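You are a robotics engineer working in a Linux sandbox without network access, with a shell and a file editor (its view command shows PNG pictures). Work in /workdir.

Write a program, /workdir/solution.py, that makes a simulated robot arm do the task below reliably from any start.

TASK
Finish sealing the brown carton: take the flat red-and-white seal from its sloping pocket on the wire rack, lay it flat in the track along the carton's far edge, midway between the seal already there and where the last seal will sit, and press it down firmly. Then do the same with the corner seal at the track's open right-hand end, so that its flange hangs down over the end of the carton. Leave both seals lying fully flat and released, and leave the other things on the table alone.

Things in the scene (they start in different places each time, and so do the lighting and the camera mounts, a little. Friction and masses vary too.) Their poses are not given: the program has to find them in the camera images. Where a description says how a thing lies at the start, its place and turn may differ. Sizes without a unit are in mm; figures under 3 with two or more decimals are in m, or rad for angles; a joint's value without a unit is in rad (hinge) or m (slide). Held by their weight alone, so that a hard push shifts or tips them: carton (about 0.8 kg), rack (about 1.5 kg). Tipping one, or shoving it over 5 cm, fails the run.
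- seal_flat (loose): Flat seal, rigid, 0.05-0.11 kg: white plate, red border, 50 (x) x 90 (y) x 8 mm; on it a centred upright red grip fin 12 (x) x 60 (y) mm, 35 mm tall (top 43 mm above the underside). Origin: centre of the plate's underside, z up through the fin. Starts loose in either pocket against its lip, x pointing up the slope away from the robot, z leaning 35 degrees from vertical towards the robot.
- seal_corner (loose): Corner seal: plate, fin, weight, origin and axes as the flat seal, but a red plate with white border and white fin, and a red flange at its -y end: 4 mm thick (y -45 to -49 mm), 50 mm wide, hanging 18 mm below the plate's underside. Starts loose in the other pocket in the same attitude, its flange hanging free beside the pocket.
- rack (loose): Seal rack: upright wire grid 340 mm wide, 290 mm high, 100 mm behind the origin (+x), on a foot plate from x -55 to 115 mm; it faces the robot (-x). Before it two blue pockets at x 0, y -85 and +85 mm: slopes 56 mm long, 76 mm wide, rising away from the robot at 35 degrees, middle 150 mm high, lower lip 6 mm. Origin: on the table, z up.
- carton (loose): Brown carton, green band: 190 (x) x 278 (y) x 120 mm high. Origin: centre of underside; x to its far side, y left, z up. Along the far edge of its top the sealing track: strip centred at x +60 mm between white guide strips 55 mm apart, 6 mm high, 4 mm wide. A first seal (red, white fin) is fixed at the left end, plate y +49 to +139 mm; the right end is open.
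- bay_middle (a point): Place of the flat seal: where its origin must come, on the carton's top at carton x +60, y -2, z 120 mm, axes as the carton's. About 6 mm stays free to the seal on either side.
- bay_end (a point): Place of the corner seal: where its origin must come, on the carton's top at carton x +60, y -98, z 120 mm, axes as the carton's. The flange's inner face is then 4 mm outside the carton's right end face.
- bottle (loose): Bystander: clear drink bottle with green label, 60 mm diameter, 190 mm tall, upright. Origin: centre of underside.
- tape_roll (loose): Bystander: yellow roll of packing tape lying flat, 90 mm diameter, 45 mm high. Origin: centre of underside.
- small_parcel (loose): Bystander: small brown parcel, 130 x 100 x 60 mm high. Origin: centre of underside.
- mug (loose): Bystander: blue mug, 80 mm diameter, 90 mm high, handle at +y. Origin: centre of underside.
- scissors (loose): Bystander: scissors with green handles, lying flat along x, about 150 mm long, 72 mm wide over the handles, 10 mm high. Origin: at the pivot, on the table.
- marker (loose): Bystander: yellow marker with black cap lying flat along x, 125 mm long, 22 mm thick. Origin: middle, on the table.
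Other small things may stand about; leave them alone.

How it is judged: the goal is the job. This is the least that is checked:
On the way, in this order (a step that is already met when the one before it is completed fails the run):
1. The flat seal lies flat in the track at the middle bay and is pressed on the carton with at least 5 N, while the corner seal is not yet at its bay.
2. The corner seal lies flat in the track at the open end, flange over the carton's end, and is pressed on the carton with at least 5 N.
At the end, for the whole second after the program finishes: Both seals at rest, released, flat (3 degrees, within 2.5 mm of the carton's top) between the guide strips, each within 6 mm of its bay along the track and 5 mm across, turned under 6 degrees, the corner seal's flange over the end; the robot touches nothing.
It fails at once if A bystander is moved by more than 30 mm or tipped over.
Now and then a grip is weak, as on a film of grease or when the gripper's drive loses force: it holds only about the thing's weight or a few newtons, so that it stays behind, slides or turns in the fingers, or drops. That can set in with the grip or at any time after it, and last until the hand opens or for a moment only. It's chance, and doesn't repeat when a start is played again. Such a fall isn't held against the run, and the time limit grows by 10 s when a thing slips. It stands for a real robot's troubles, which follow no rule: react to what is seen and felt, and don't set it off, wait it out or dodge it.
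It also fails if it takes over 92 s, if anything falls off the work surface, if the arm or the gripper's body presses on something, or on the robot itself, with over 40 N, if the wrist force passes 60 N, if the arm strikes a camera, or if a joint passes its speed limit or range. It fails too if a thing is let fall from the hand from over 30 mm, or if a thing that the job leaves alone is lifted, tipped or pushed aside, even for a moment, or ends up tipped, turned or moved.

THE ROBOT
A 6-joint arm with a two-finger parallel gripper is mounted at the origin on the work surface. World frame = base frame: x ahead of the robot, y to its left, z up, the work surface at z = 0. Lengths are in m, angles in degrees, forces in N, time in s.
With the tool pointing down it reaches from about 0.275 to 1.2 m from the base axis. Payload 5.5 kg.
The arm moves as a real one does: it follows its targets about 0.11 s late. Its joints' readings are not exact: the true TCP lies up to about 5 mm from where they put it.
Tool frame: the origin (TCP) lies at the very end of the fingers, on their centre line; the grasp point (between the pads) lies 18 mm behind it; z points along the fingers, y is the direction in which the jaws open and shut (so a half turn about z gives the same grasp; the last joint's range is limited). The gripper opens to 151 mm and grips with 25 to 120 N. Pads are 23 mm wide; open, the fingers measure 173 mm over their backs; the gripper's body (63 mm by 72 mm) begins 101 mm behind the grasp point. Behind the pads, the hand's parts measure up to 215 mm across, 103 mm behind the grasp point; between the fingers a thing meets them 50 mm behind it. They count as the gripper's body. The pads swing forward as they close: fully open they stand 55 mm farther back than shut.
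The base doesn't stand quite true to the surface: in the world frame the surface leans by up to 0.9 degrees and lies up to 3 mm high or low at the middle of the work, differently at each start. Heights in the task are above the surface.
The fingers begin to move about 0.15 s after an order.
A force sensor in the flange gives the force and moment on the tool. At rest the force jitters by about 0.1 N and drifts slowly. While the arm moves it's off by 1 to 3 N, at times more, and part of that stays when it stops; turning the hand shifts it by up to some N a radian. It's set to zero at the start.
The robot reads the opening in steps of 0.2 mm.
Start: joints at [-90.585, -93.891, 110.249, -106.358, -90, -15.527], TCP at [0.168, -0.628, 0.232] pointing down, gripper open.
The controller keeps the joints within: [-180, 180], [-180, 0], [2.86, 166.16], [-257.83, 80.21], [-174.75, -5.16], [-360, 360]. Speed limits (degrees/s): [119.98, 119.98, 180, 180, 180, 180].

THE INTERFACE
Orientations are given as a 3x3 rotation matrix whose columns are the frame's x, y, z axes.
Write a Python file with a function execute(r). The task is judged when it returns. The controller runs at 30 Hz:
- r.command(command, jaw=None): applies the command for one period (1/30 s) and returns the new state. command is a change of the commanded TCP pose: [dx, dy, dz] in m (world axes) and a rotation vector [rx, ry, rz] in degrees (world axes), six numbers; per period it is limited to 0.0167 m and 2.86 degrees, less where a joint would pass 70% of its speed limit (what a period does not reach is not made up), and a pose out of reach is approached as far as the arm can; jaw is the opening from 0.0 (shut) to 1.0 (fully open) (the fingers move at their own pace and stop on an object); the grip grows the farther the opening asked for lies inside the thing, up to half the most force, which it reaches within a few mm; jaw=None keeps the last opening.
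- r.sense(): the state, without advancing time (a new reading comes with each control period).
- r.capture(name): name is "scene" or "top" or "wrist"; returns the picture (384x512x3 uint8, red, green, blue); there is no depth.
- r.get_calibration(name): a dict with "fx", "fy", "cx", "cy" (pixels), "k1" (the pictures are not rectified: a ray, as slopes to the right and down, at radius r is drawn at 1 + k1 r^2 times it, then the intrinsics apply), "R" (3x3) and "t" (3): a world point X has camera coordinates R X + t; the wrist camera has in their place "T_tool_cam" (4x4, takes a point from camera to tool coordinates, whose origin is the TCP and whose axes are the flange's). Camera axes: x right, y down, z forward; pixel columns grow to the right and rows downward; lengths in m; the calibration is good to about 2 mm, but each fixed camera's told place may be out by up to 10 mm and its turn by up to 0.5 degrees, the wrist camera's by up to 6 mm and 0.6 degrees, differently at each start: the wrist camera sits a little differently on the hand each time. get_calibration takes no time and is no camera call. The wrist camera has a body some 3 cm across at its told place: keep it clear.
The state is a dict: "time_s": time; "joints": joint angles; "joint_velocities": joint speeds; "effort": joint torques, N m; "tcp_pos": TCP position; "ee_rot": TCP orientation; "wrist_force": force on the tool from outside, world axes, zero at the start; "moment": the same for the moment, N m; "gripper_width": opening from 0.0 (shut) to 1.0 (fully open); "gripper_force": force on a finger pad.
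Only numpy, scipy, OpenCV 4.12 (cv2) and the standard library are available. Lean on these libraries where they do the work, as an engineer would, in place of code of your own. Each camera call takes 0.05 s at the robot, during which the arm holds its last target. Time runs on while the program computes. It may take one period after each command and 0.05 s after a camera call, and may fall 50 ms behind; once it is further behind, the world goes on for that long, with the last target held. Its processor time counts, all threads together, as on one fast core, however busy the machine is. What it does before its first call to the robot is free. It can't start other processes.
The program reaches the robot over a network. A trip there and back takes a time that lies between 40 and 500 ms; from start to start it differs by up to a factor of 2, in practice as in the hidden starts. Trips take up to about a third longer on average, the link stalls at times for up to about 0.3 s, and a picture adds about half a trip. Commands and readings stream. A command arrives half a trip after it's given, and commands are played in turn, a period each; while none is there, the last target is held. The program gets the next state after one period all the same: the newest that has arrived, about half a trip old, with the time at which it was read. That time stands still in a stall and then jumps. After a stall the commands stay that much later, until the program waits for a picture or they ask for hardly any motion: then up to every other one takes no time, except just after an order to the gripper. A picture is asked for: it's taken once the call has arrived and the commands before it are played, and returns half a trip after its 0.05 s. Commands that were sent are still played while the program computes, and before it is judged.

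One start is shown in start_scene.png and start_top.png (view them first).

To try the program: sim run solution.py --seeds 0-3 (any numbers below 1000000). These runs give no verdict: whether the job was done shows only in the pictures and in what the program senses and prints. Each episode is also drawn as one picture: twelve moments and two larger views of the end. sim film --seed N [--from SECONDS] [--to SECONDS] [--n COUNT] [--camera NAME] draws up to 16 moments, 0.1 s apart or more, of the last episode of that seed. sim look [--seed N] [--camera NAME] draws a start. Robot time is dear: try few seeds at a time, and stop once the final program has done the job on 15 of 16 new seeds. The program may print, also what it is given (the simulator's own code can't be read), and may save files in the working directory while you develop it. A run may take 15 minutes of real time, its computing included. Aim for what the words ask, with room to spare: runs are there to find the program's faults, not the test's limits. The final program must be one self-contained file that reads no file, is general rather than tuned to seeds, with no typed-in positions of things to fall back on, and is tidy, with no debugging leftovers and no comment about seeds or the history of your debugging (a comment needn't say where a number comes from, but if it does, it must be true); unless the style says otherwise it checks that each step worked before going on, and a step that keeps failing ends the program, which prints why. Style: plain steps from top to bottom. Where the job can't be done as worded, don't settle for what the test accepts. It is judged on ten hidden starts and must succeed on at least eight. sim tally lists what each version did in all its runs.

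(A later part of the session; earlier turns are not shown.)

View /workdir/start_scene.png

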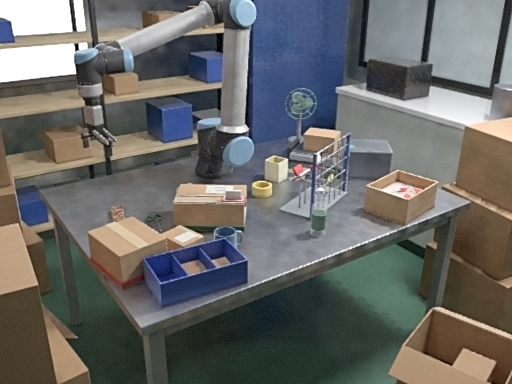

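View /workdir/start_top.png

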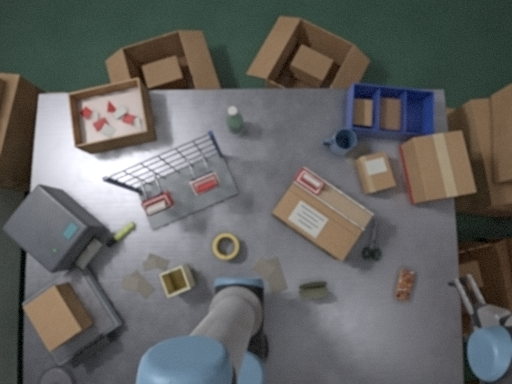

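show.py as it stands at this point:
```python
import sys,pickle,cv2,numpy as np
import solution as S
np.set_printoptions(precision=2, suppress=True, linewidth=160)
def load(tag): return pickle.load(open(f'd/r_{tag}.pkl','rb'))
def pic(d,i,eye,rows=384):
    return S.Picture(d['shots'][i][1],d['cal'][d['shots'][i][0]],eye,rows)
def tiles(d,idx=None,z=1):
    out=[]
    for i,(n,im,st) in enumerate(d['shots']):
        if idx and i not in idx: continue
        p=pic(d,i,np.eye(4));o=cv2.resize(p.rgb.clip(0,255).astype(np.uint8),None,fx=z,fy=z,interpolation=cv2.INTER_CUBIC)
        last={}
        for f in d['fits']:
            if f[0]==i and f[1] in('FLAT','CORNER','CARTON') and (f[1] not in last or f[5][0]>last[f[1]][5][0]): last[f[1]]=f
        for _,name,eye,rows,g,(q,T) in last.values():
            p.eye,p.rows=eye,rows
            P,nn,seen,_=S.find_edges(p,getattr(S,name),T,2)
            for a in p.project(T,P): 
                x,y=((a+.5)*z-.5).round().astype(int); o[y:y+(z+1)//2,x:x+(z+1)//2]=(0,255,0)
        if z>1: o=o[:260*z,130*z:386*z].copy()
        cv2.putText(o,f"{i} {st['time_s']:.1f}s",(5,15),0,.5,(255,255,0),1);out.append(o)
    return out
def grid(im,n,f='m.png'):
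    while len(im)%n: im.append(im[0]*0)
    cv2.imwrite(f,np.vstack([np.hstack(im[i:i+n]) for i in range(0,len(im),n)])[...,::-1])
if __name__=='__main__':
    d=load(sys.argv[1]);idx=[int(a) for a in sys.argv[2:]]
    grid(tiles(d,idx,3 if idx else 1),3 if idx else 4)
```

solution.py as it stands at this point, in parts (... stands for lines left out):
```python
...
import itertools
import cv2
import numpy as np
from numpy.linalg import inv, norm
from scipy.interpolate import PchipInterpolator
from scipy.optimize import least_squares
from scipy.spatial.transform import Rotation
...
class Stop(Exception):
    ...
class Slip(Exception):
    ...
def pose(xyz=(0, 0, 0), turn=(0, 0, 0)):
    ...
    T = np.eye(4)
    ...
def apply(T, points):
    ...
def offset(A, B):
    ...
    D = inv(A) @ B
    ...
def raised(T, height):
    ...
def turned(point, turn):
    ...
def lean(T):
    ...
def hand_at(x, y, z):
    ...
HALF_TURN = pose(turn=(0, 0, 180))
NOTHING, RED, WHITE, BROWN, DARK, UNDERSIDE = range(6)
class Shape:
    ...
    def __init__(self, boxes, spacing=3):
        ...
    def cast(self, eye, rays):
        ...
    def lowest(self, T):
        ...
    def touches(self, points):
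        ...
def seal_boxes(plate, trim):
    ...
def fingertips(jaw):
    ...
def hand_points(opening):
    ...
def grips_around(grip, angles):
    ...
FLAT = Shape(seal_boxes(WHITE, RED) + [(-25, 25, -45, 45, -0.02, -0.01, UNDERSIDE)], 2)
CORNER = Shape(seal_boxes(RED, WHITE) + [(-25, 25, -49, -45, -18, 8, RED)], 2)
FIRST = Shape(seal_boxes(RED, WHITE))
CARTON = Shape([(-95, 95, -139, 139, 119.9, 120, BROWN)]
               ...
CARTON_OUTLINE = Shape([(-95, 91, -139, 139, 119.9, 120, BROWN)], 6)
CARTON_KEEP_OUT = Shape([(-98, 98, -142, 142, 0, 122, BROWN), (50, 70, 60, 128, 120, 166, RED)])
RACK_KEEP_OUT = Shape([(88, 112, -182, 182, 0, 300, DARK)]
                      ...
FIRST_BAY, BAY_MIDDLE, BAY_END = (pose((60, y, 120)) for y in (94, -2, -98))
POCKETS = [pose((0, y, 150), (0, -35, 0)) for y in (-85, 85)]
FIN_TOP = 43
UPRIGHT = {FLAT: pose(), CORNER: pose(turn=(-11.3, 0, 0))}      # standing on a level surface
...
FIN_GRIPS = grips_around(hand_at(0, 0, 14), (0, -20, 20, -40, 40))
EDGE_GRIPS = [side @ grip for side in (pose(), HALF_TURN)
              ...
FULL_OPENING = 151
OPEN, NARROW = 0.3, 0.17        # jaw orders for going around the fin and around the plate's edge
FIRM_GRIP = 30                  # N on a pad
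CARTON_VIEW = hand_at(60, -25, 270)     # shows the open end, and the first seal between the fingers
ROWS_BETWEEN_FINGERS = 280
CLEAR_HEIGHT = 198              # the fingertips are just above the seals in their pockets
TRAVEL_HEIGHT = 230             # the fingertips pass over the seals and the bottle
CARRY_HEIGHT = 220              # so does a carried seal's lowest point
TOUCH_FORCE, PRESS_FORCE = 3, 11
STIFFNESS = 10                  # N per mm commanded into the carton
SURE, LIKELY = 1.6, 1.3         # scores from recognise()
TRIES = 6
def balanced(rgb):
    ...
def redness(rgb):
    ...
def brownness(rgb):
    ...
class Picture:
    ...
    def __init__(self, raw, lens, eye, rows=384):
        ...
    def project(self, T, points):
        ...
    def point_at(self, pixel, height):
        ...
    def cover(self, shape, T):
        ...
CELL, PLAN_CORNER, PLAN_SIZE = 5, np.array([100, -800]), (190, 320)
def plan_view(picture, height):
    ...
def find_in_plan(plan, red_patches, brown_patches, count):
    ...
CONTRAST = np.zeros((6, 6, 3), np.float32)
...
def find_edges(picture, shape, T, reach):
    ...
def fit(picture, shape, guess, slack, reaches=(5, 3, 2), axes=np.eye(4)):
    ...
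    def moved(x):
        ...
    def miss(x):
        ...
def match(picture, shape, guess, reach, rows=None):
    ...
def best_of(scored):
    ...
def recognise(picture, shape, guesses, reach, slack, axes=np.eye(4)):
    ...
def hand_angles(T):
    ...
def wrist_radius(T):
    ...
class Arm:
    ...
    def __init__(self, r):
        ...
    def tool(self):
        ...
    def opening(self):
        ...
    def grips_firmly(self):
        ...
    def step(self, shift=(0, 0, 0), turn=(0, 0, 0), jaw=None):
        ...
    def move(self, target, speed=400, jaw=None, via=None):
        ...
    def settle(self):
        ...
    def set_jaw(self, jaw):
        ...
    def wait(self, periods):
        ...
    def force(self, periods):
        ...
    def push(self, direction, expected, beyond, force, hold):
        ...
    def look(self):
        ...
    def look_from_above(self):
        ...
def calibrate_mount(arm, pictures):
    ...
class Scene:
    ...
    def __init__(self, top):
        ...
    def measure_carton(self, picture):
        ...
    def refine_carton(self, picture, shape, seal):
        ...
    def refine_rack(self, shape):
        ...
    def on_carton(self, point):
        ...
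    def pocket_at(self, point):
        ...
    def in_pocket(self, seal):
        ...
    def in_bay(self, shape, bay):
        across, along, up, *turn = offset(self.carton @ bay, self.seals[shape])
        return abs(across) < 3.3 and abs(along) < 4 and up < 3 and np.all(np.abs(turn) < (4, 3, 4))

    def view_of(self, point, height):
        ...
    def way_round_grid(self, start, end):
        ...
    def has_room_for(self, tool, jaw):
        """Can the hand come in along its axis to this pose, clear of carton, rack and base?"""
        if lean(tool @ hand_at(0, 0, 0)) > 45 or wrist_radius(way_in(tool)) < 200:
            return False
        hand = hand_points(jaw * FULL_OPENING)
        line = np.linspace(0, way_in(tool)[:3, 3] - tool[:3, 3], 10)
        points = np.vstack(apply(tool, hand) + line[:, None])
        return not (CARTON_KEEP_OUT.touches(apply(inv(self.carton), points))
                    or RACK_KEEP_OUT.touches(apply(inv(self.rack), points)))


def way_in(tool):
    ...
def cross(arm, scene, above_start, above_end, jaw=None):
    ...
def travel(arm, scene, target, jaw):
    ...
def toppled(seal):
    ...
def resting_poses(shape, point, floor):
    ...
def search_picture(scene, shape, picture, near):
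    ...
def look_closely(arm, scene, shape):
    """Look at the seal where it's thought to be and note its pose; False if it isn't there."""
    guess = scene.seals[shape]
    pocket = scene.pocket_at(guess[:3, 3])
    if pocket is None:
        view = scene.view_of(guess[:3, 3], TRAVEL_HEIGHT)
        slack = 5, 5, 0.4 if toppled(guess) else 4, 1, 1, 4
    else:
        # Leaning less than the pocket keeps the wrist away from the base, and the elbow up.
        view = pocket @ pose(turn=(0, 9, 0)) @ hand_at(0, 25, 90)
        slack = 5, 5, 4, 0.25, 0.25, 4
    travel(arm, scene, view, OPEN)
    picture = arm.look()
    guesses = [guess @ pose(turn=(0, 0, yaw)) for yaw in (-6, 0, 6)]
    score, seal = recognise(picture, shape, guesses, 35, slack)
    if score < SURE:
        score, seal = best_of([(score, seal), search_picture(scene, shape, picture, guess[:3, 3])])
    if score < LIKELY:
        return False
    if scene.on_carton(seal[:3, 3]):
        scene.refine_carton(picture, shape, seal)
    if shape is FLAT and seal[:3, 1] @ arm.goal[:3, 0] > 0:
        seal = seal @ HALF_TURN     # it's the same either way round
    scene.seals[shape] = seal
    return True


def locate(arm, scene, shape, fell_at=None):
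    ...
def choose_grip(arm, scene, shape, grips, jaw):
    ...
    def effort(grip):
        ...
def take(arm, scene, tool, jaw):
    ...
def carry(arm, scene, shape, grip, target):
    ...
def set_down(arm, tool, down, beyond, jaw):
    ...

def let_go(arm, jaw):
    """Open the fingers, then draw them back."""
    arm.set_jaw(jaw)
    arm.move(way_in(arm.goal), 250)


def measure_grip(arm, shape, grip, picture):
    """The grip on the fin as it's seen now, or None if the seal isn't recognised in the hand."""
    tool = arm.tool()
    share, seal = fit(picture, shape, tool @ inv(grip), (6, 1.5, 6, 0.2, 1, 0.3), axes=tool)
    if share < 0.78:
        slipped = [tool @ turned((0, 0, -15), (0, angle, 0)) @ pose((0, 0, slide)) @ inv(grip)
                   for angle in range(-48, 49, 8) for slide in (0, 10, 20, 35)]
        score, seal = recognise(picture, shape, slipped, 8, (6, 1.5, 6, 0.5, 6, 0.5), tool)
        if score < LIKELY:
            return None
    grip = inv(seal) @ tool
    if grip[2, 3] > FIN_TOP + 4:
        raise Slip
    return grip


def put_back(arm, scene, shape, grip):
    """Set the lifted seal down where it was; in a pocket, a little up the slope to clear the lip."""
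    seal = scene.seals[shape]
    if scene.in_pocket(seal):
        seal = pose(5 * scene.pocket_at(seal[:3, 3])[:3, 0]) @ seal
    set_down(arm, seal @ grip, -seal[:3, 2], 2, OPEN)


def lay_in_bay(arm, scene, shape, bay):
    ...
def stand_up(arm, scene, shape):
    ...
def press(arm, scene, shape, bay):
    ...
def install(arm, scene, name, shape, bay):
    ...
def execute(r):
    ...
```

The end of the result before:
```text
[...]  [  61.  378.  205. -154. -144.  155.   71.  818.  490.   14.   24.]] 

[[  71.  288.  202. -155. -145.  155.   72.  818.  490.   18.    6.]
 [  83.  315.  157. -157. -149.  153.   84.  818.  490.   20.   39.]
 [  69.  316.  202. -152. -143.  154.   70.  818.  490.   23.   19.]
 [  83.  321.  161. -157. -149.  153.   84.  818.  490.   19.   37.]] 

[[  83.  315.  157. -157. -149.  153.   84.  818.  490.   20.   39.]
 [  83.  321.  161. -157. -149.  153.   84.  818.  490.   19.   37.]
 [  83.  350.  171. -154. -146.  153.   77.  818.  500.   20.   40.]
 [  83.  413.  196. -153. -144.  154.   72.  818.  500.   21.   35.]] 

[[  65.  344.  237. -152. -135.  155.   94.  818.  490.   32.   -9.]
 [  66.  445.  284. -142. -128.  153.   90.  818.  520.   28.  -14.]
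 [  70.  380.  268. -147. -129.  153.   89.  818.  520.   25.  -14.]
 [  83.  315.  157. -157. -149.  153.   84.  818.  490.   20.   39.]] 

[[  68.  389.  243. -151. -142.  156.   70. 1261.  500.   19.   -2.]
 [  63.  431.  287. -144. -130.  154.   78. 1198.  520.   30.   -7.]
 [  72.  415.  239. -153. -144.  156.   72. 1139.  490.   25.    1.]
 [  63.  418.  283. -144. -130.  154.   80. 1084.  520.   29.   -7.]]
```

```bash
cd /workdir; sed -i 's/wrist_radius(way_in(tool)) < 200/wrist_radius(way_in(tool)) < 230/' solution.py; cat solution.py wrap.py > dev.py; sim run dev.py --seeds 23,14,7
```

```text
seed 23: ran (59.85 s, 0.58 s of it while the program computed)
  peaks (forces smoothed over 0.04 s; joint_speed as a share of its limit): {'wrist_N': 19.68, 'joint_speed': 0.66}
  printed:
      4.6 #2   carton True [ 8.3  3.2  5.6 -0.2 -1.4  0.2] [0.98, 1.0] fixed seal 0.90 [-0.  0.  0.] end row 65
      8.1 #3   seen [-342.7   89.7   35.4   12.6  -32.1   26.8] [0.93, 0.0] 1.85
     13.0 #4   held [-0.  -0.4  1.1 -0.2 -0.   0. ] [0.81] 60N
     16.7 #5   held [-0.1 -0.7 -2.4 -0.5 -0.1  0. ] [0.82] 65N
     17.9 #6   held [-0.1 -0.7 -2.8 -0.8 -0.1 -0. ] [0.83] 65N
     22.3 #6   push 7.4 N, touch -2.4 mm late
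     24.7 #7   seen [ 0.4 -0.8 -3.4 -0.9  0.8 -0.7] [0.86, 1.0] 1.82
     29.3 #7   push 16.3 N, touch 2.2 mm late
     30.6 #8   seen [ 0.8 -0.7 -2.9 -1.3  1.1 -0.7] [0.86, 1.0] 1.81
    The flat seal lies in its bay, pressed with 16 N.
     34.1 #9   seen [-419.8  338.6   35.5    8.9  -32.8   26.5] [0.99, 0.0] 1.95
     37.9 #10   held [-0.  -0.9  0.8 -0.3 -0.1  0. ] [0.95] 61N
     41.8 #11   held [-0.1 -0.6 -0.6 -0.4 -0.  -0. ] [0.99] 60N
     43.2 #12   held [-0.2 -1.6  1.7 -1.4 -0.  -0.2] [0.9] 60N
     48.4 #12   push 9.1 N, touch -0.4 mm late
     50.9 #13   seen [-0.6  1.  -0.2  2.   0.5  0.5] [0.94, 0.96] 1.87
     55.5 #13   push 17.7 N, touch 2.3 mm late
     56.8 #14   seen [-0.2  0.9  0.6  2.9  0.6  0.5] [0.92, 0.97] 1.83
    The corner seal lies in its bay, pressed with 18 N.
     58.3 #15   seen [ 0.8 -1.1 -3.2 -1.6  1.  -0.7] [0.87, 0.95] 1.75
    The carton is sealed.
    log 76473
seed 14: ran (62.71 s, 0.64 s of it while the program computed)
  peaks (forces smoothed over 0.04 s; joint_speed as a share of its limit): {'wrist_N': 22.81, 'joint_speed': 0.54}
  printed:
      4.6 #2   carton True [ 15.2 -16.9   1.9  -0.3  -1.8  -0.8] [0.99, 1.0] fixed seal 0.96 [-0.  0.  0.] end row 46
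      8.5 #3   seen [-351.9  378.4   37.1    7.4  -33.    21.4] [0.81, 0.0] 1.74
     12.4 #4   held [ 0.2  0.2  1.7 -0.3 -0.1  0. ] [0.84] 60N
     15.9 #5   held [ 0.2 -0.1  2.4 -0.6 -0.1 -0. ] [0.84] 60N
     17.3 #6   held [ 0.3 -0.2  2.4 -0.6 -0.1 -0. ] [0.82] 60N
     23.4 #6   push 9.5 N, touch 0.3 mm late
     25.9 #7   seen [-0.5 -0.4 -3.7 -0.9  0.3 -0.2] [0.99, 0.99] 1.96
     30.9 #7   push 17.7 N, touch 1.1 mm late
     32.3 #8   seen [-0.2 -0.6 -3.2 -1.4  0.5 -0.2] [0.97, 0.99] 1.95
    The flat seal lies in its bay, pressed with 18 N.
     35.2 #9   seen [-288.6  315.5   38.7   11.   -31.7   21.7] [0.94, 0.0] 1.87
     39.2 #10   held [ 0.5 -0.3 -1.6 -2.6 -0.1  0. ] [0.92] 61N
     42.8 #11   held [ 0.3 -0.6 -2.4 -3.9 -0.1  0. ] [0.98] 61N
     44.3 #12   held [ 0.2 -1.4 -1.4 -5.1 -0.2  0.1] [0.94] 61N
     50.5 #12   push 9.2 N, touch 0.6 mm late
     53.0 #13   seen [-0.7  0.4 -2.5  0.8  0.5  0.5] [0.89, 0.97] 1.83
     58.0 #13   push 20.9 N, touch 1.2 mm late
     59.4 #14   seen [-0.4  0.5 -2.   1.1  0.5  0.5] [0.87, 0.96] 1.81
    The corner seal lies in its bay, pressed with 21 N.
     61.0 #15   seen [-0.3 -1.  -3.2 -2.   0.4 -0.3] [0.97, 0.95] 1.90
    The carton is sealed.
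    log 87000
seed 7: ran (58.82 s, 0.49 s of it while the program computed)
  peaks (forces smoothed over 0.04 s; joint_speed as a share of its limit): {'wrist_N': 22.18, 'joint_speed': 0.45}
  printed:
      4.1 #2   carton True [ 6.6 -4.6 -0.5  0.6 -0.5  1.1] [0.86, 1.0] fixed seal 0.92 [0.  1.3 0.5] end row 55
      7.8 #3   seen [-368.6  356.8   36.3   14.5  -32.9   57.1] [0.94, 0.0] 1.90
     11.6 #4   held [-0.   0.3 -2.6 -0.3 -0.1 -0. ] [0.89] 60N
     15.4 #5   held [ 0.2  0.3 -3.3 -0.4 -0.1 -0. ] [0.9] 60N
     16.8 #6   held [ 0.2  0.3 -3.3 -0.4 -0.2 -0.1] [0.9] 60N
     21.9 #6   push 9.6 N, touch -1.1 mm late
     24.3 #7   seen [-0.9 -0.  -1.4 -1.1  0.6  1.3] [0.83, 0.86] 1.80
     28.6 #7   push 19.3 N, touch -0.2 mm late
     30.0 #8   seen [-0.5 -0.2 -1.3 -1.6  0.7  1.3] [0.87, 0.86] 1.83
    The flat seal lies in its bay, pressed with 19 N.
     32.4 #9   seen [-223.4  367.2   33.9   21.3  -28.6   58.2] [0.96, 0.0] 1.91
     36.3 #10   held [ 0.3 -0.5 -0.8 -2.6 -0.1  0.1] [0.98] 61N
     39.2 #11   held [ 0.1 -0.3 -1.9 -3.1 -0.1  0.2] [0.97] 61N
     40.8 #12   held [-0.  -0.9 -0.7 -3.7 -0.1  0.3] [0.96] 61N
     47.2 #12   push 11.6 N, touch -0.8 mm late
     49.8 #13   seen [-1.1  0.7  0.6  2.   0.5  0.4] [0.96, 0.83] 1.90
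     54.2 #13   push 20.0 N, touch 0.2 mm late
     55.6 #14   seen [-0.6  0.4 -0.4  1.7  0.4  0.3] [0.96, 0.79] 1.90
    The corner seal lies in its bay, pressed with 20 N.
     57.2 #15   seen [-0.6 -0.5 -1.1 -1.8  0.7  1.3] [0.86, 0.82] 1.76
    The carton is sealed.
    log 48699
seed 7 drawn, picture: /workdir/pics/film_42_7.png
seed 14 drawn, picture: /workdir/pics/film_42_14.png
seed 23 drawn, picture: /workdir/pics/film_42_23.png
3 run
```

```bash
cd /workdir; cat > t10.py <<'E'
from show import *
from solution import *
import glob,copy
cases={FLAT:[],CORNER:[]};pk=[]
for f in glob.glob('d/r_*'):
    d=pickle.load(open(f,'rb'))
    if d.get('rack') is None: continue
    for name,sh,bay in(('FLAT',FLAT,BAY_MIDDLE),('CORNER',CORNER,BAY_END)):
        F=[x for x in d['fits'] if x[1]==name and x[5][0]>.7 and norm(offset(d['carton']@bay,x[5][1])[:3])<5]
        if F: x=F[-1];C=[c for c in d['fits'] if c[0]==x[0] and c[1]=='CARTON'][-1][5][1];cases[sh].append((pic(d,x[0],x[2],x[3]),C@bay))
        F=[x for x in d['fits'] if x[1]==name and x[5][0]>.7 and 30<lean(x[5][1])<40]
        if F: pk.append((name,np.degrees(np.arcsin(F[0][5][1][2,1])).round(1),lean(F[0][5][1]).round(1)))
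print([p[1:] for p in pk if p[0]=='CORNER']);print([p[1:] for p in pk if p[0]=='FLAT'])
def ev(tag,sh,model,keep=None,slack=(5,5,4,1,1,4)):
    m=copy.copy(model)
    if keep is not None: k=keep(m.points,m.along);m.points,m.along=m.points[k],m.along[k]
    r=[]
    for p,B in cases[sh]: q,T=fit(p,m,B,slack);r.append(np.r_[offset(B,T),q])
    r=np.array(r);print('%-22s'%tag,len(r),'mean',r.mean(0),'sd',r.std(0))
for sh in(CORNER,FLAT):
    ev('all',sh,sh)
    ev('no low',sh,sh,lambda P,A:P[:,2]>7)
    ev('no fin base/uprights',sh,sh,lambda P,A:~((abs(P[:,0])<6.1)&(abs(P[:,1])<30.1)&(P[:,2]<42)))
    ev('no plate outline',sh,sh,lambda P,A:(abs(P[:,0])<24)&(abs(P[:,1])<44))
    ev('no fin',sh,sh,lambda P,A:~((abs(P[:,0])<6.1)&(abs(P[:,1])<30.1)))
    ev('border+fin top',sh,sh,lambda P,A:(abs(P[:,0])<24)&(abs(P[:,1])<44)&((abs(P[:,2]-8.2)<.05)|(P[:,2]>42.9)))
E
python3 t10.py | sed 's/np.float64//g'
```

```text
[((3.3), (35.0)), ((2.1), (35.2)), ((-0.6), (35.1)), ((0.1), (35.0)), ((0.2), (34.6)), ((2.2), (35.3)), ((0.2), (35.3)), ((1.8), (35.4)), ((3.2), (35.5)), ((1.1), (34.7)), ((-3.2), (35.3)), ((0.8), (35.4)), ((-3.3), (35.2)), ((-3.2), (35.1)), ((1.2), (34.5))]
[((-0.2), (35.8)), ((-0.1), (35.1)), ((-1.0), (35.9)), ((-2.0), (35.2)), ((1.0), (36.5)), ((-0.1), (35.2)), ((-0.5), (34.7)), ((-0.3), (36.4)), ((-0.4), (37.0)), ((0.0), (36.1)), ((1.6), (36.8)), ((0.0), (36.8)), ((-1.0), (35.2)), ((-3.4), (35.3)), ((-3.3), (35.2)), ((-0.6), (35.3)), ((-3.4), (35.2)), ((-3.4), (35.1)), ((-0.1), (35.7)), ((-0.1), (35.3))]
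all                    14 mean [ 0.66  0.33 -1.78  1.2   0.44  0.02  0.93] sd [1.   0.78 0.8  0.28 0.19 0.22 0.04]
no low                 14 mean [ 0.5  -0.78  0.56 -1.09  0.53 -0.17  0.96] sd [1.01 0.81 0.95 0.21 0.2  0.23 0.04]
no fin base/uprights   14 mean [ 0.55  0.25 -1.14  1.43  0.55  0.2   0.95] sd [0.98 0.76 1.   0.39 0.21 0.25 0.01]
no plate outline       14 mean [ 0.7  -0.25 -2.45 -0.79  0.58 -0.2   0.96] sd [1.02 0.81 0.77 0.22 0.2  0.23 0.04]
no fin                 14 mean [ 0.66  0.31 -1.21  1.37 -0.5   0.16  0.94] sd [1.   0.75 1.11 0.35 0.11 0.23 0.02]
border+fin top         14 mean [ 0.6  -0.31 -2.04 -0.74  0.61 -0.03  0.99] sd [1.03 0.8  0.75 0.26 0.2  0.23 0.01]
all                    17 mean [ 0.8  -0.67 -2.82 -0.87  0.6  -0.2   0.89] sd [0.74 0.45 0.85 0.2  0.23 0.47 0.05]
no low                 17 mean [ 0.8  -0.67 -2.82 -0.87  0.6  -0.2   0.89] sd [0.74 0.45 0.85 0.2  0.23 0.47 0.05]
no fin base/uprights   17 mean [ 0.76 -0.73 -2.66 -0.55  0.64  0.    0.97] sd [0.76 0.47 0.76 0.3  0.23 0.47 0.01]
no plate outline       17 mean [ 0.8  -0.67 -2.82 -0.87  0.6  -0.2   0.89] sd [0.74 0.45 0.85 0.2  0.23 0.47 0.05]
no fin                 17 mean [ 0.84 -0.71 -2.66 -0.64 -0.09 -0.07  0.97] sd [0.75 0.45 0.78 0.12 0.06 0.46 0.01]
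border+fin top         17 mean [ 0.76 -0.73 -2.66 -0.55  0.64  0.    0.97] sd [0.76 0.47 0.76 0.3  0.23 0.47 0.01]
```

```bash
cd /workdir; python3 - <<'E'
s=open('solution.py').read()
a="guesses = [guess @ pose(turn=(0, 0, yaw)) for yaw in (-6, 0, 6)]";assert a in s
s=s.replace(a,"guesses = [turned(guess[:3, 3], (0, 0, yaw)) @ guess for yaw in (-6, 0, 6)]")
a="np.abs(turn) < (4, 3, 4)";assert a in s
s=s.replace(a,"np.abs(turn) < (5, 3, 4)")
open('solution.py','w').write(s)
E
md5sum solution.py; sim run solution.py --seeds 100-103
cat > ends.py <<'E'
import sys,glob,cv2,numpy as np,os
o=[]
for s in sys.argv[1:]:
    f=max(glob.glob(f'pics/film_*_{s}.png'),key=os.path.getmtime);im=cv2.imread(f)[675:]
    t=np.vstack([cv2.resize(im[0:330,190:390],None,fx=2,fy=2,interpolation=cv2.INTER_CUBIC),cv2.resize(im[60:360,650:1150],(400,240))]);cv2.putText(t,s,(5,20),0,.7,(0,255,255),2);o.append(t)
cv2.imwrite('m.png',np.hstack(o))
E
python3 ends.py 100 101 102 103
```

View /workdir/m.png

```text
95992e3c6415f077bd2468aeed94f2ae  solution.py
seed 100: ran (59.67 s, 0.57 s of it while the program computed)
  peaks (forces smoothed over 0.04 s; joint_speed as a share of its limit): {'wrist_N': 21.15, 'joint_speed': 0.44}
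  printed:
    The flat seal lies in its bay, pressed with 19 N.
    The corner seal lies in its bay, pressed with 19 N.
    The carton is sealed.
seed 101: ran (54.28 s, 0.64 s of it while the program computed)
  peaks (forces smoothed over 0.04 s; joint_speed as a share of its limit): {'wrist_N': 20.25, 'joint_speed': 0.37}
  printed:
    The flat seal lies in its bay, pressed with 18 N.
    The corner seal lies in its bay, pressed with 18 N.
    The carton is sealed.
seed 102: ran (57.4 s, 0.54 s of it while the program computed)
  peaks (forces smoothed over 0.04 s; joint_speed as a share of its limit): {'wrist_N': 20.34, 'joint_speed': 0.4}
  printed:
    The flat seal lies in its bay, pressed with 18 N.
    The corner seal lies in its bay, pressed with 18 N.
    The carton is sealed.
seed 103: ran (76.05 s, 0.69 s of it while the program computed)
  peaks (forces smoothed over 0.04 s; joint_speed as a share of its limit): {'wrist_N': 20.19, 'joint_speed': 0.36}
  printed:
    The grip has weakened or the seal has moved in it; putting it back.
    The flat seal lies in its bay, pressed with 18 N.
    The corner seal lies in its bay, pressed with 19 N.
    The carton is sealed.
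seed 100 drawn, picture: /workdir/pics/film_46_100.png
seed 101 drawn, picture: /workdir/pics/film_46_101.png
seed 102 drawn, picture: /workdir/pics/film_46_102.png
seed 103 drawn, picture: /workdir/pics/film_46_103.png
4 run
```

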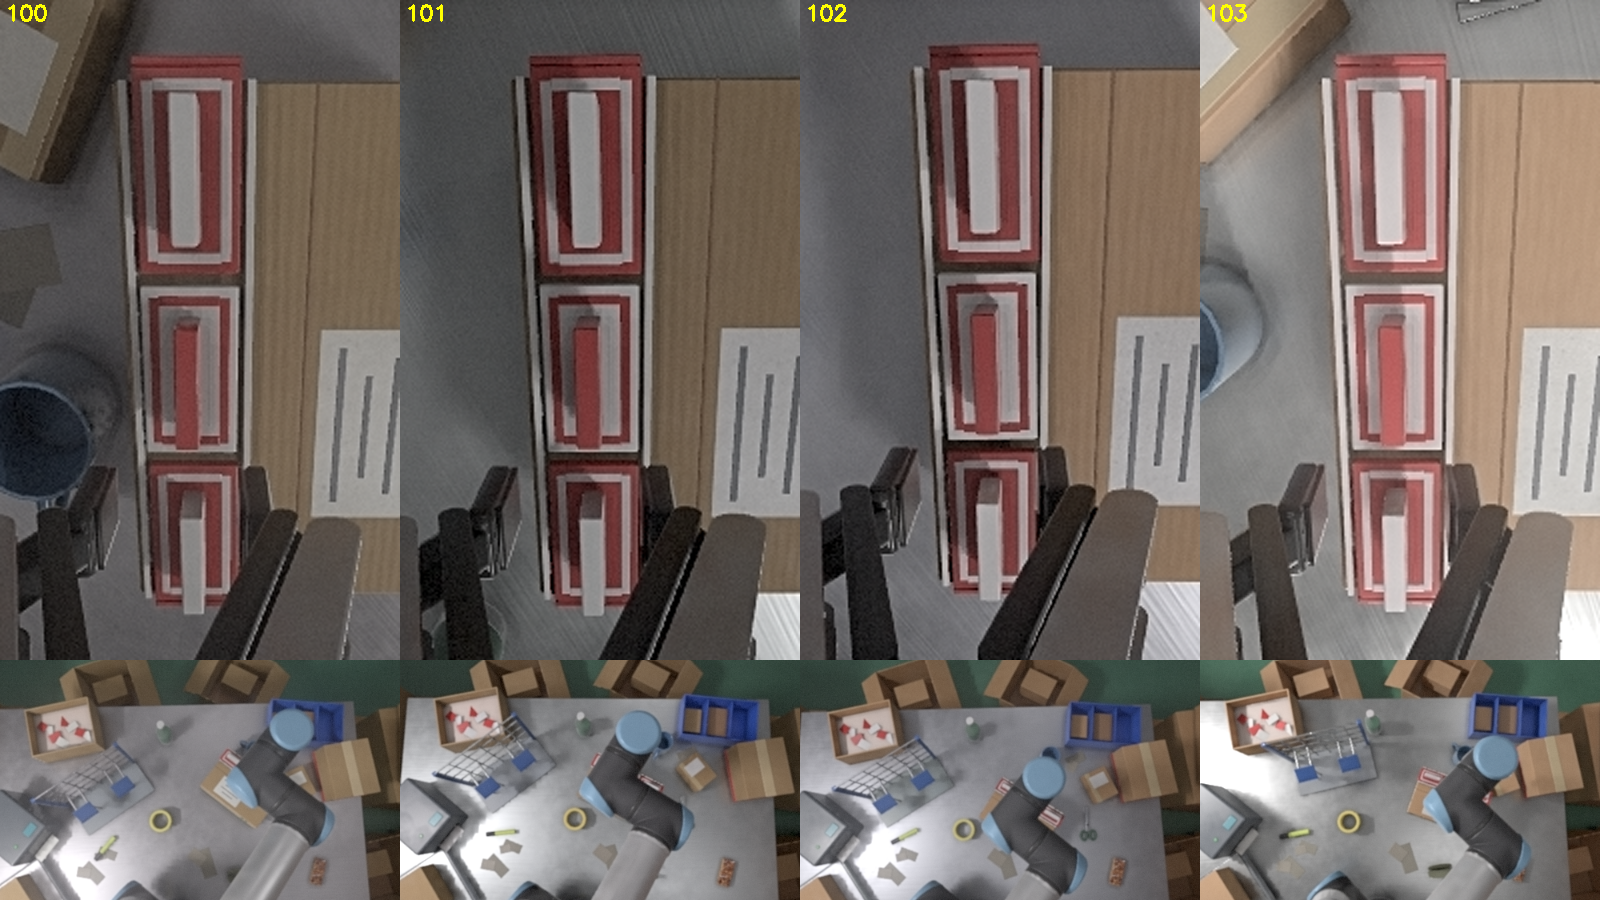

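```bash
cd /workdir; sim run solution.py --seeds 104-107 | grep -v drawn; python3 ends.py 104 105 106 107
```

View /workdir/m.png

```text
seed 104: ran (54.61 s, 0.53 s of it while the program computed)
  peaks (forces smoothed over 0.04 s; joint_speed as a share of its limit): {'wrist_N': 21.11, 'joint_speed': 0.42}
  printed:
    The flat seal lies in its bay, pressed with 19 N.
    The corner seal lies in its bay, pressed with 20 N.
    The carton is sealed.
seed 105: ran (58.11 s, 0.74 s of it while the program computed)
  peaks (forces smoothed over 0.04 s; joint_speed as a share of its limit): {'wrist_N': 20.36, 'joint_speed': 0.38}
  printed:
    The flat seal lies in its bay, pressed with 19 N.
    The corner seal lies in its bay, pressed with 19 N.
    The carton is sealed.
seed 106: ran (79.11 s, 0.92 s of it while the program computed)
  peaks (forces smoothed over 0.04 s; joint_speed as a share of its limit): {'wrist_N': 20.69, 'joint_speed': 0.51}
  printed:
    The flat seal lies in its bay, pressed with 19 N.
    The grip has weakened or the seal has moved in it; putting it back.
    The grip has weakened or the seal has moved in it; putting it back.
    The corner seal lies in its bay, pressed with 18 N.
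    The carton is sealed.
seed 107: ran (60.99 s, 0.68 s of it while the program computed)
  peaks (forces smoothed over 0.04 s; joint_speed as a share of its limit): {'wrist_N': 20.67, 'joint_speed': 0.36}
  printed:
    The flat seal lies in its bay, pressed with 18 N.
    The corner seal lies in its bay, pressed with 19 N.
    The carton is sealed.
4 run
```

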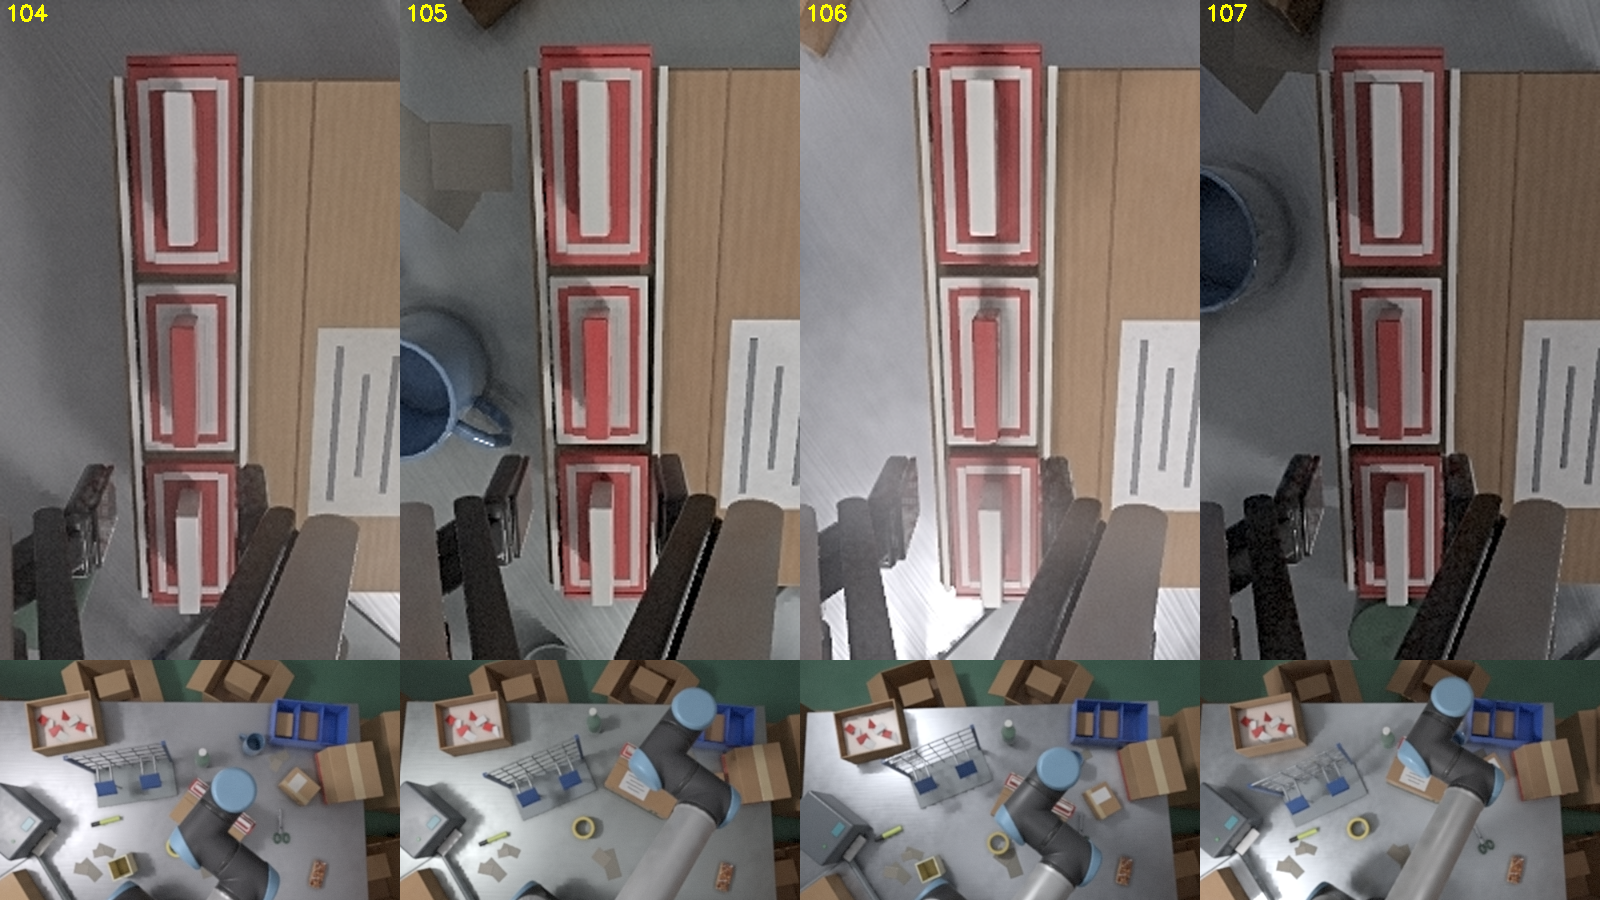

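```bash
cd /workdir; sim film --seed 106 --from 34.5 --to 58 --n 16 --camera wrist; cat solution.py wrap.py > dev.py; sim run dev.py --seeds 106 | grep -v drawn
```

```text
picture: /workdir/pics/part_2_106.png
seed 106: ran (65.48 s, 0.75 s of it while the program computed)
  peaks (forces smoothed over 0.04 s; joint_speed as a share of its limit): {'wrist_N': 23.6, 'joint_speed': 0.41}
  printed:
      4.3 #2   carton True [10.5 -1.  -1.5  0.4 -1.9  2. ] [0.99, 1.0] fixed seal 0.92 [0. 0. 0.] end row 57
      7.1 #3   seen [-48.5 302.4  31.   15.8 -30.9  48.4] [0.75, 0.0] 1.69
     10.9 #4   held [ -0.6   0.6 -28.1   1.5  -0.5  -0.2] [0.9] 2N
    The grip has weakened or the seal has moved in it; putting it back.
     13.0 #4   push 0.4 N, touch 2.0 mm late
     15.1 #5   seen [-47.7 303.4  30.4  15.8 -31.   48.3] [0.76, 0.0] 1.69
     18.9 #6   held [-0.1  0.7 -0.5 -0.3 -0.1 -0. ] [0.81] 60N
     21.6 #7   held [ 0.1 -2.2 -2.8 -9.3 -0.1 -0.1] [0.88] 60N
     23.0 #8   held [ 0.1 -2.3 -2.2 -9.1 -0.1 -0.1] [0.87] 60N
     28.0 #8   push 9.2 N, touch -2.0 mm late
     30.4 #9   seen [ 0.4 -0.4 -2.5 -1.   0.2  0.3] [0.88, 1.0] 1.83
     35.0 #9   push 22.1 N, touch 0.6 mm late
     36.4 #10   seen [ 1.1 -0.5 -2.8 -1.4  0.4  0.2] [0.93, 1.0] 1.89
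    The flat seal lies in its bay, pressed with 22 N.
     39.1 #11   seen [-178.1  507.9   35.4   16.1  -30.7   48.6] [0.98, 0.0] 1.89
     43.2 #12   held [ 0.4  0.5 -1.  -0.5 -0.1  0.1] [0.9] 60N
     46.5 #13   held [ 0.1  0.6 -1.1 -0.3 -0.1 -0. ] [0.87] 60N
     48.0 #14   held [ 0.  -0.2  0.4 -1.  -0.2  0. ] [0.87] 60N
     53.7 #14   push 10.2 N, touch 1.0 mm late
     56.1 #15   seen [ 0.   0.3 -3.3  0.8  0.6  0.1] [0.89, 0.98] 1.83
     61.0 #15   push 20.2 N, touch 1.1 mm late
     62.4 #16   seen [ 0.6  0.3 -3.7  1.1  0.6  0.2] [0.87, 0.96] 1.81
    The corner seal lies in its bay, pressed with 20 N.
     63.8 #17   seen [ 1.  -0.9 -1.8 -1.9  0.5  0.1] [0.89, 0.95] 1.81
    The carton is sealed.
    log 41845
1 run
```

```bash
cd /workdir; python3 - <<'E'
from show import *
from solution import *
d=load('41845')
grid(tiles(d,[3,6,7,8],3),4)
for f in d['fits']:
    if f[0] in(6,7) and f[1]=='FLAT': print(f[0],round(f[5][0],2),offset(f[4],f[5][1]))
for st,c,j in d['log'][::4]:
    if 18.8<st['time_s']<21.8 or 26.3<st['time_s']<28.2: print(round(st['time_s'],2),st['tcp_pos']*1000,st['wrist_force'],st['moment'],round(st['gripper_width']*151,1),round(st['gripper_force']))
E
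```

View /workdir/m.png

View /workdir/pics/part_2_106.png

```text
6 0.81 [-0.1   0.67 -0.52 -0.32 -0.06 -0.02]
7 0.78 [ 0.1  -0.55  1.4  -0.29 -0.05 -0.01]
7 0.85 [ 0.13  0.92 -0.8   3.18 -0.07 -0.07]
7 0.87 [ 0.15 -1.16  0.54 -2.8  -0.25 -0.06]
7 0.83 [-0.66 -2.86  5.92  2.52 -0.09 -0.08]
7 0.82 [-0.68 -2.8   1.87 -8.53 -0.37 -0.05]
7 0.87 [ 0.12  4.41 -1.56  7.83  0.01 -0.06]
7 0.88 [-0.67  0.45  4.09  7.03 -0.02 -0.11]
7 0.86 [-0.63 -3.59  8.48 -3.26 -0.19 -0.09]
7 0.88 [-0.65 -0.18  9.22  0.7   0.01  0.06]
19.1 [610.13  38.08 188.5 ] [-0.93 -0.28 -0.41] [-0.7   1.9   0.04] 9.3 60
19.1 [610.13  38.08 188.5 ] [-0.93 -0.28 -0.41] [-0.7   1.9   0.04] 9.3 60
19.38 [610.13  38.09 188.49] [-0.91 -0.21 -0.67] [-0.72  1.91  0.04] 9.3 60
19.52 [609.92  38.18 191.72] [-0.65 -0.25 -2.64] [-0.77  2.05  0.03] 9.3 60
19.63 [609.95  38.17 203.02] [-1.04 -1.66 -2.36] [-0.73  1.98  0.04] 9.3 60
19.77 [610.17  38.06 223.26] [-0.99 -0.41 -0.26] [-0.7   1.87  0.03] 9.3 60
19.89 [610.32  37.99 238.14] [-1.57 -0.54  0.81] [-0.66  1.79  0.04] 9.3 60
20.03 [610.22  37.62 246.07] [-1.07  0.29 -0.56] [-0.62  1.82  0.07] 9.3 60
20.18 [607.53  30.22 246.01] [-1.24  1.1  -0.85] [-0.5   1.87  0.12] 9.3 60
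20.31 [601.56  11.68 245.12] [-0.5   1.92 -1.75] [-0.38  1.81  0.1 ] 9.3 60
20.44 [592.42 -16.94 244.04] [ 0.6   0.58 -0.9 ] [-0.19  1.67  0.09] 9.3 60
20.58 [580.07 -55.59 242.61] [ 0.51  0.81 -1.4 ] [0.02 1.44 0.05] 9.3 60
20.7 [568.71 -91.11 241.33] [-0.17  0.31 -0.34] [0.13 1.18 0.01] 9.3 60
20.84 [ 554.62 -135.05  239.74] [ 1.66  1.27 -0.11] [ 0.15  0.84 -0.02] 9.3 60
20.98 [ 542.25 -173.47  238.3 ] [-0.29 -0.35 -0.14] [ 0.08  0.53 -0.05] 9.3 60
21.08 [ 533.62 -200.18  237.26] [ 2.39 -1.46 -0.49] [-0.04  0.35 -0.07] 9.3 60
21.23 [ 524.78 -227.39  236.15] [ 2.45 -1.63 -0.75] [-0.17  0.15 -0.07] 9.3 60
21.37 [ 520.71 -239.83  235.61] [ 2.88 -1.97 -0.88] [-0.24  0.09 -0.09] 9.3 60
21.51 [ 519.81 -242.29  235.51] [ 2.93 -0.5  -0.59] [-0.03  0.04 -0.07] 9.3 60
26.33 [ 518.39 -241.13  145.15] [ 2.08 -1.19 -0.15] [-0.45  0.32 -0.06] 9.3 60
26.48 [ 518.44 -241.14  143.64] [ 2.5  -0.83  0.3 ] [-0.44  0.32 -0.06] 9.3 60
26.61 [ 518.47 -241.14  142.39] [ 2.26 -1.42  0.4 ] [-0.44  0.32 -0.08] 9.3 60
26.74 [ 518.5  -241.15  141.38] [ 2.61 -1.1   0.08] [-0.44  0.33 -0.08] 9.3 60
26.87 [ 518.53 -241.16  140.58] [ 2.44 -1.15  0.24] [-0.44  0.32 -0.07] 9.3 60
27.01 [ 518.54 -241.17  139.83] [ 2.76 -1.11  0.05] [-0.45  0.32 -0.07] 9.3 60
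27.14 [ 518.57 -241.18  139.27] [ 2.7  -0.81  0.57] [-0.42  0.33 -0.07] 9.3 60
27.27 [ 518.7  -241.22  138.81] [2.86 0.32 4.02] [ 0.19  0.28 -0.07] 9.3 61
27.41 [ 518.9  -241.3   138.47] [2.74 1.42 8.08] [ 0.83  0.29 -0.05] 9.3 61
27.54 [ 519.   -241.36  138.35] [2.22 1.92 9.59] [ 1.    0.43 -0.03] 9.3 62
27.67 [ 519.01 -241.37  138.35] [2.17 1.87 9.36] [ 1.02  0.46 -0.02] 9.3 62
27.81 [ 518.95 -241.38  138.49] [2.37 0.7  6.85] [ 0.5   0.47 -0.05] 9.3 61
27.94 [ 518.83 -241.34  138.67] [ 2.4  -0.14  4.56] [ 0.02  0.39 -0.06] 9.3 61
28.07 [ 518.73 -241.32  138.88] [ 2.51 -0.87  2.55] [-0.3   0.34 -0.06] 9.3 61
```

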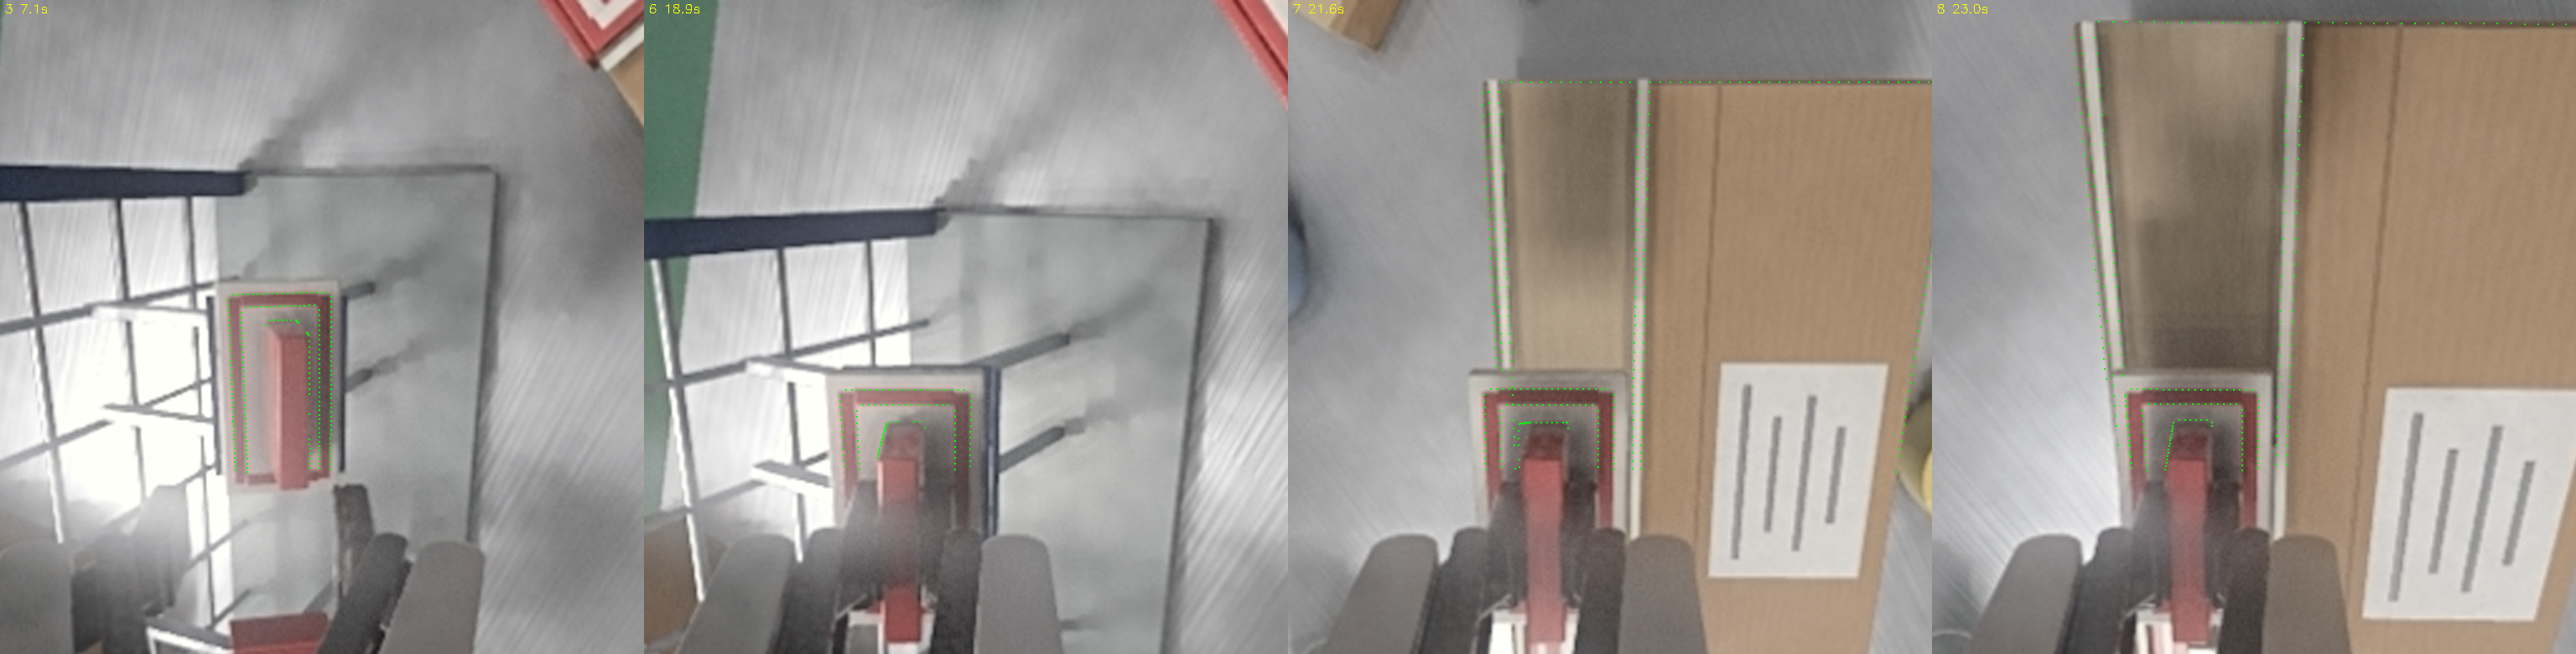

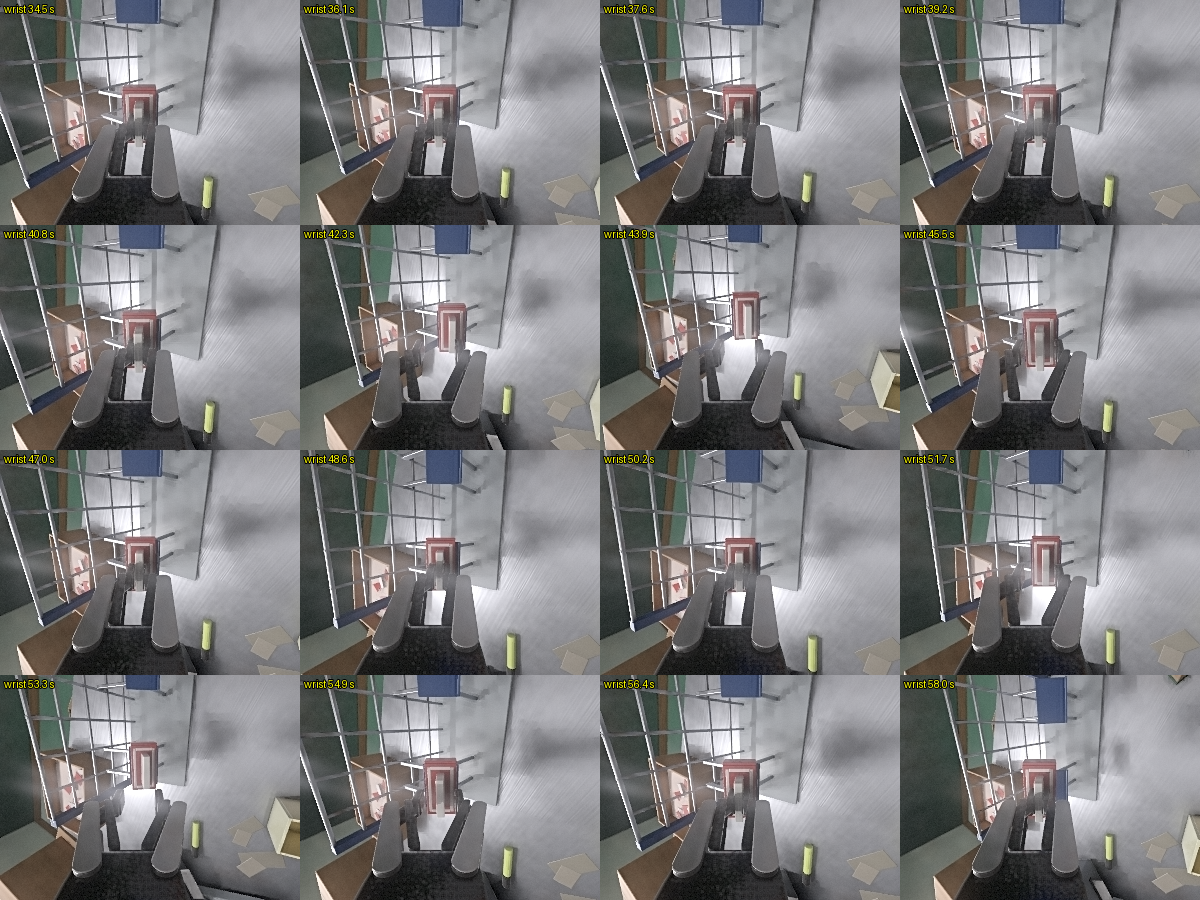

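```bash
cd /workdir; cp solution.py s_v1.py; python3 - <<'E'
s=open('solution.py').read()
i=s.index("def measure_grip(");j=s.index("def put_back(")
s=s[:i]+'''def measure_grip(arm, shape, grip, picture):
    """The grip on the fin as it's seen now, or None if the seal isn't recognised in the hand."""
    tool = arm.tool()
    score, seal = recognise(picture, shape, [tool @ inv(grip)], 0, (6, 1.5, 6, 0.2, 1, 0.3), tool)
    if score < SURE:
        # A slid or turned seal has to explain the picture clearly better than an unmoved one.
        slipped = [tool @ turned((0, 0, -15), (0, angle, 0)) @ pose((0, 0, slide)) @ inv(grip)
                   for angle in range(-48, 49, 8) for slide in (0, 10, 20, 35)]
        rival = recognise(picture, shape, slipped, 8, (6, 1.5, 6, 0.2, 3, 0.3), tool)
        if rival[0] > score + 0.2:
            score, seal = rival
    if score < LIKELY:
        return None
    grip = inv(seal) @ tool
    if grip[2, 3] > FIN_TOP + 4:
        raise Slip
    return grip


'''+s[j:]
open('solution.py','w').write(s)
E
cat > t11.py <<'E'
from show import *
from solution import *
import solution,glob
def tl(st): T=pose(1000*st['tcp_pos']);T[:3,:3]=st['ee_rot'];return T
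rc=solution.recognise;sc=[]
def rec(*a): o=rc(*a);sc.append(round(float(o[0]),2));return o
solution.recognise=rec
class A:
    def tool(s): return s.T
nom={'FLAT':[],'CORNER':[]}
for f in glob.glob('d/r_*')+glob.glob('drop*/r_*'):
    d=pickle.load(open(f,'rb'));done=set()
    for n,name,eye,rows,g,(q,T) in d['fits']:
        st=d['shots'][n][2]
        if name not in nom or n in done or st['gripper_width']>.1: continue
        done.add(n);a=A();a.T=tl(st);sc.clear();g0=inv(g)@a.T
        try: r=measure_grip(a,getattr(solution,name),g0,pic(d,n,eye,rows));r=None if r is None else offset(np.eye(4),g0@inv(r))
        except Slip: r='slip'
        if len(sc)>1 or np.abs(r).max()>4: print(f,n,name,sc,r,round(st['gripper_force']))
        else: nom[name].append(sc[0])
for k,v in nom.items(): print(k,len(v),np.percentile(v,[0,5,50]))
E
python3 t11.py
```

```text
d/r_81483.pkl 5 FLAT [0.67, 1.29] None 0
d/r_81483.pkl 14 CORNER [0.68, 1.08] None 0
d/r_54452.pkl 14 CORNER [0.66, 0.94] None 0
d/r_41845.pkl 4 FLAT [0.87, 1.84] [ -0.63   0.3  -30.15  -1.18  -0.07  -0.09] 2
drop2/r_87000.pkl 4 FLAT [0.99, 1.86] [ -1.13   0.78 -25.47   4.42  -0.02  -0.04] 4
FLAT 96 [1.7  1.76 1.85]
CORNER 68 [1.78 1.81 1.89]
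```

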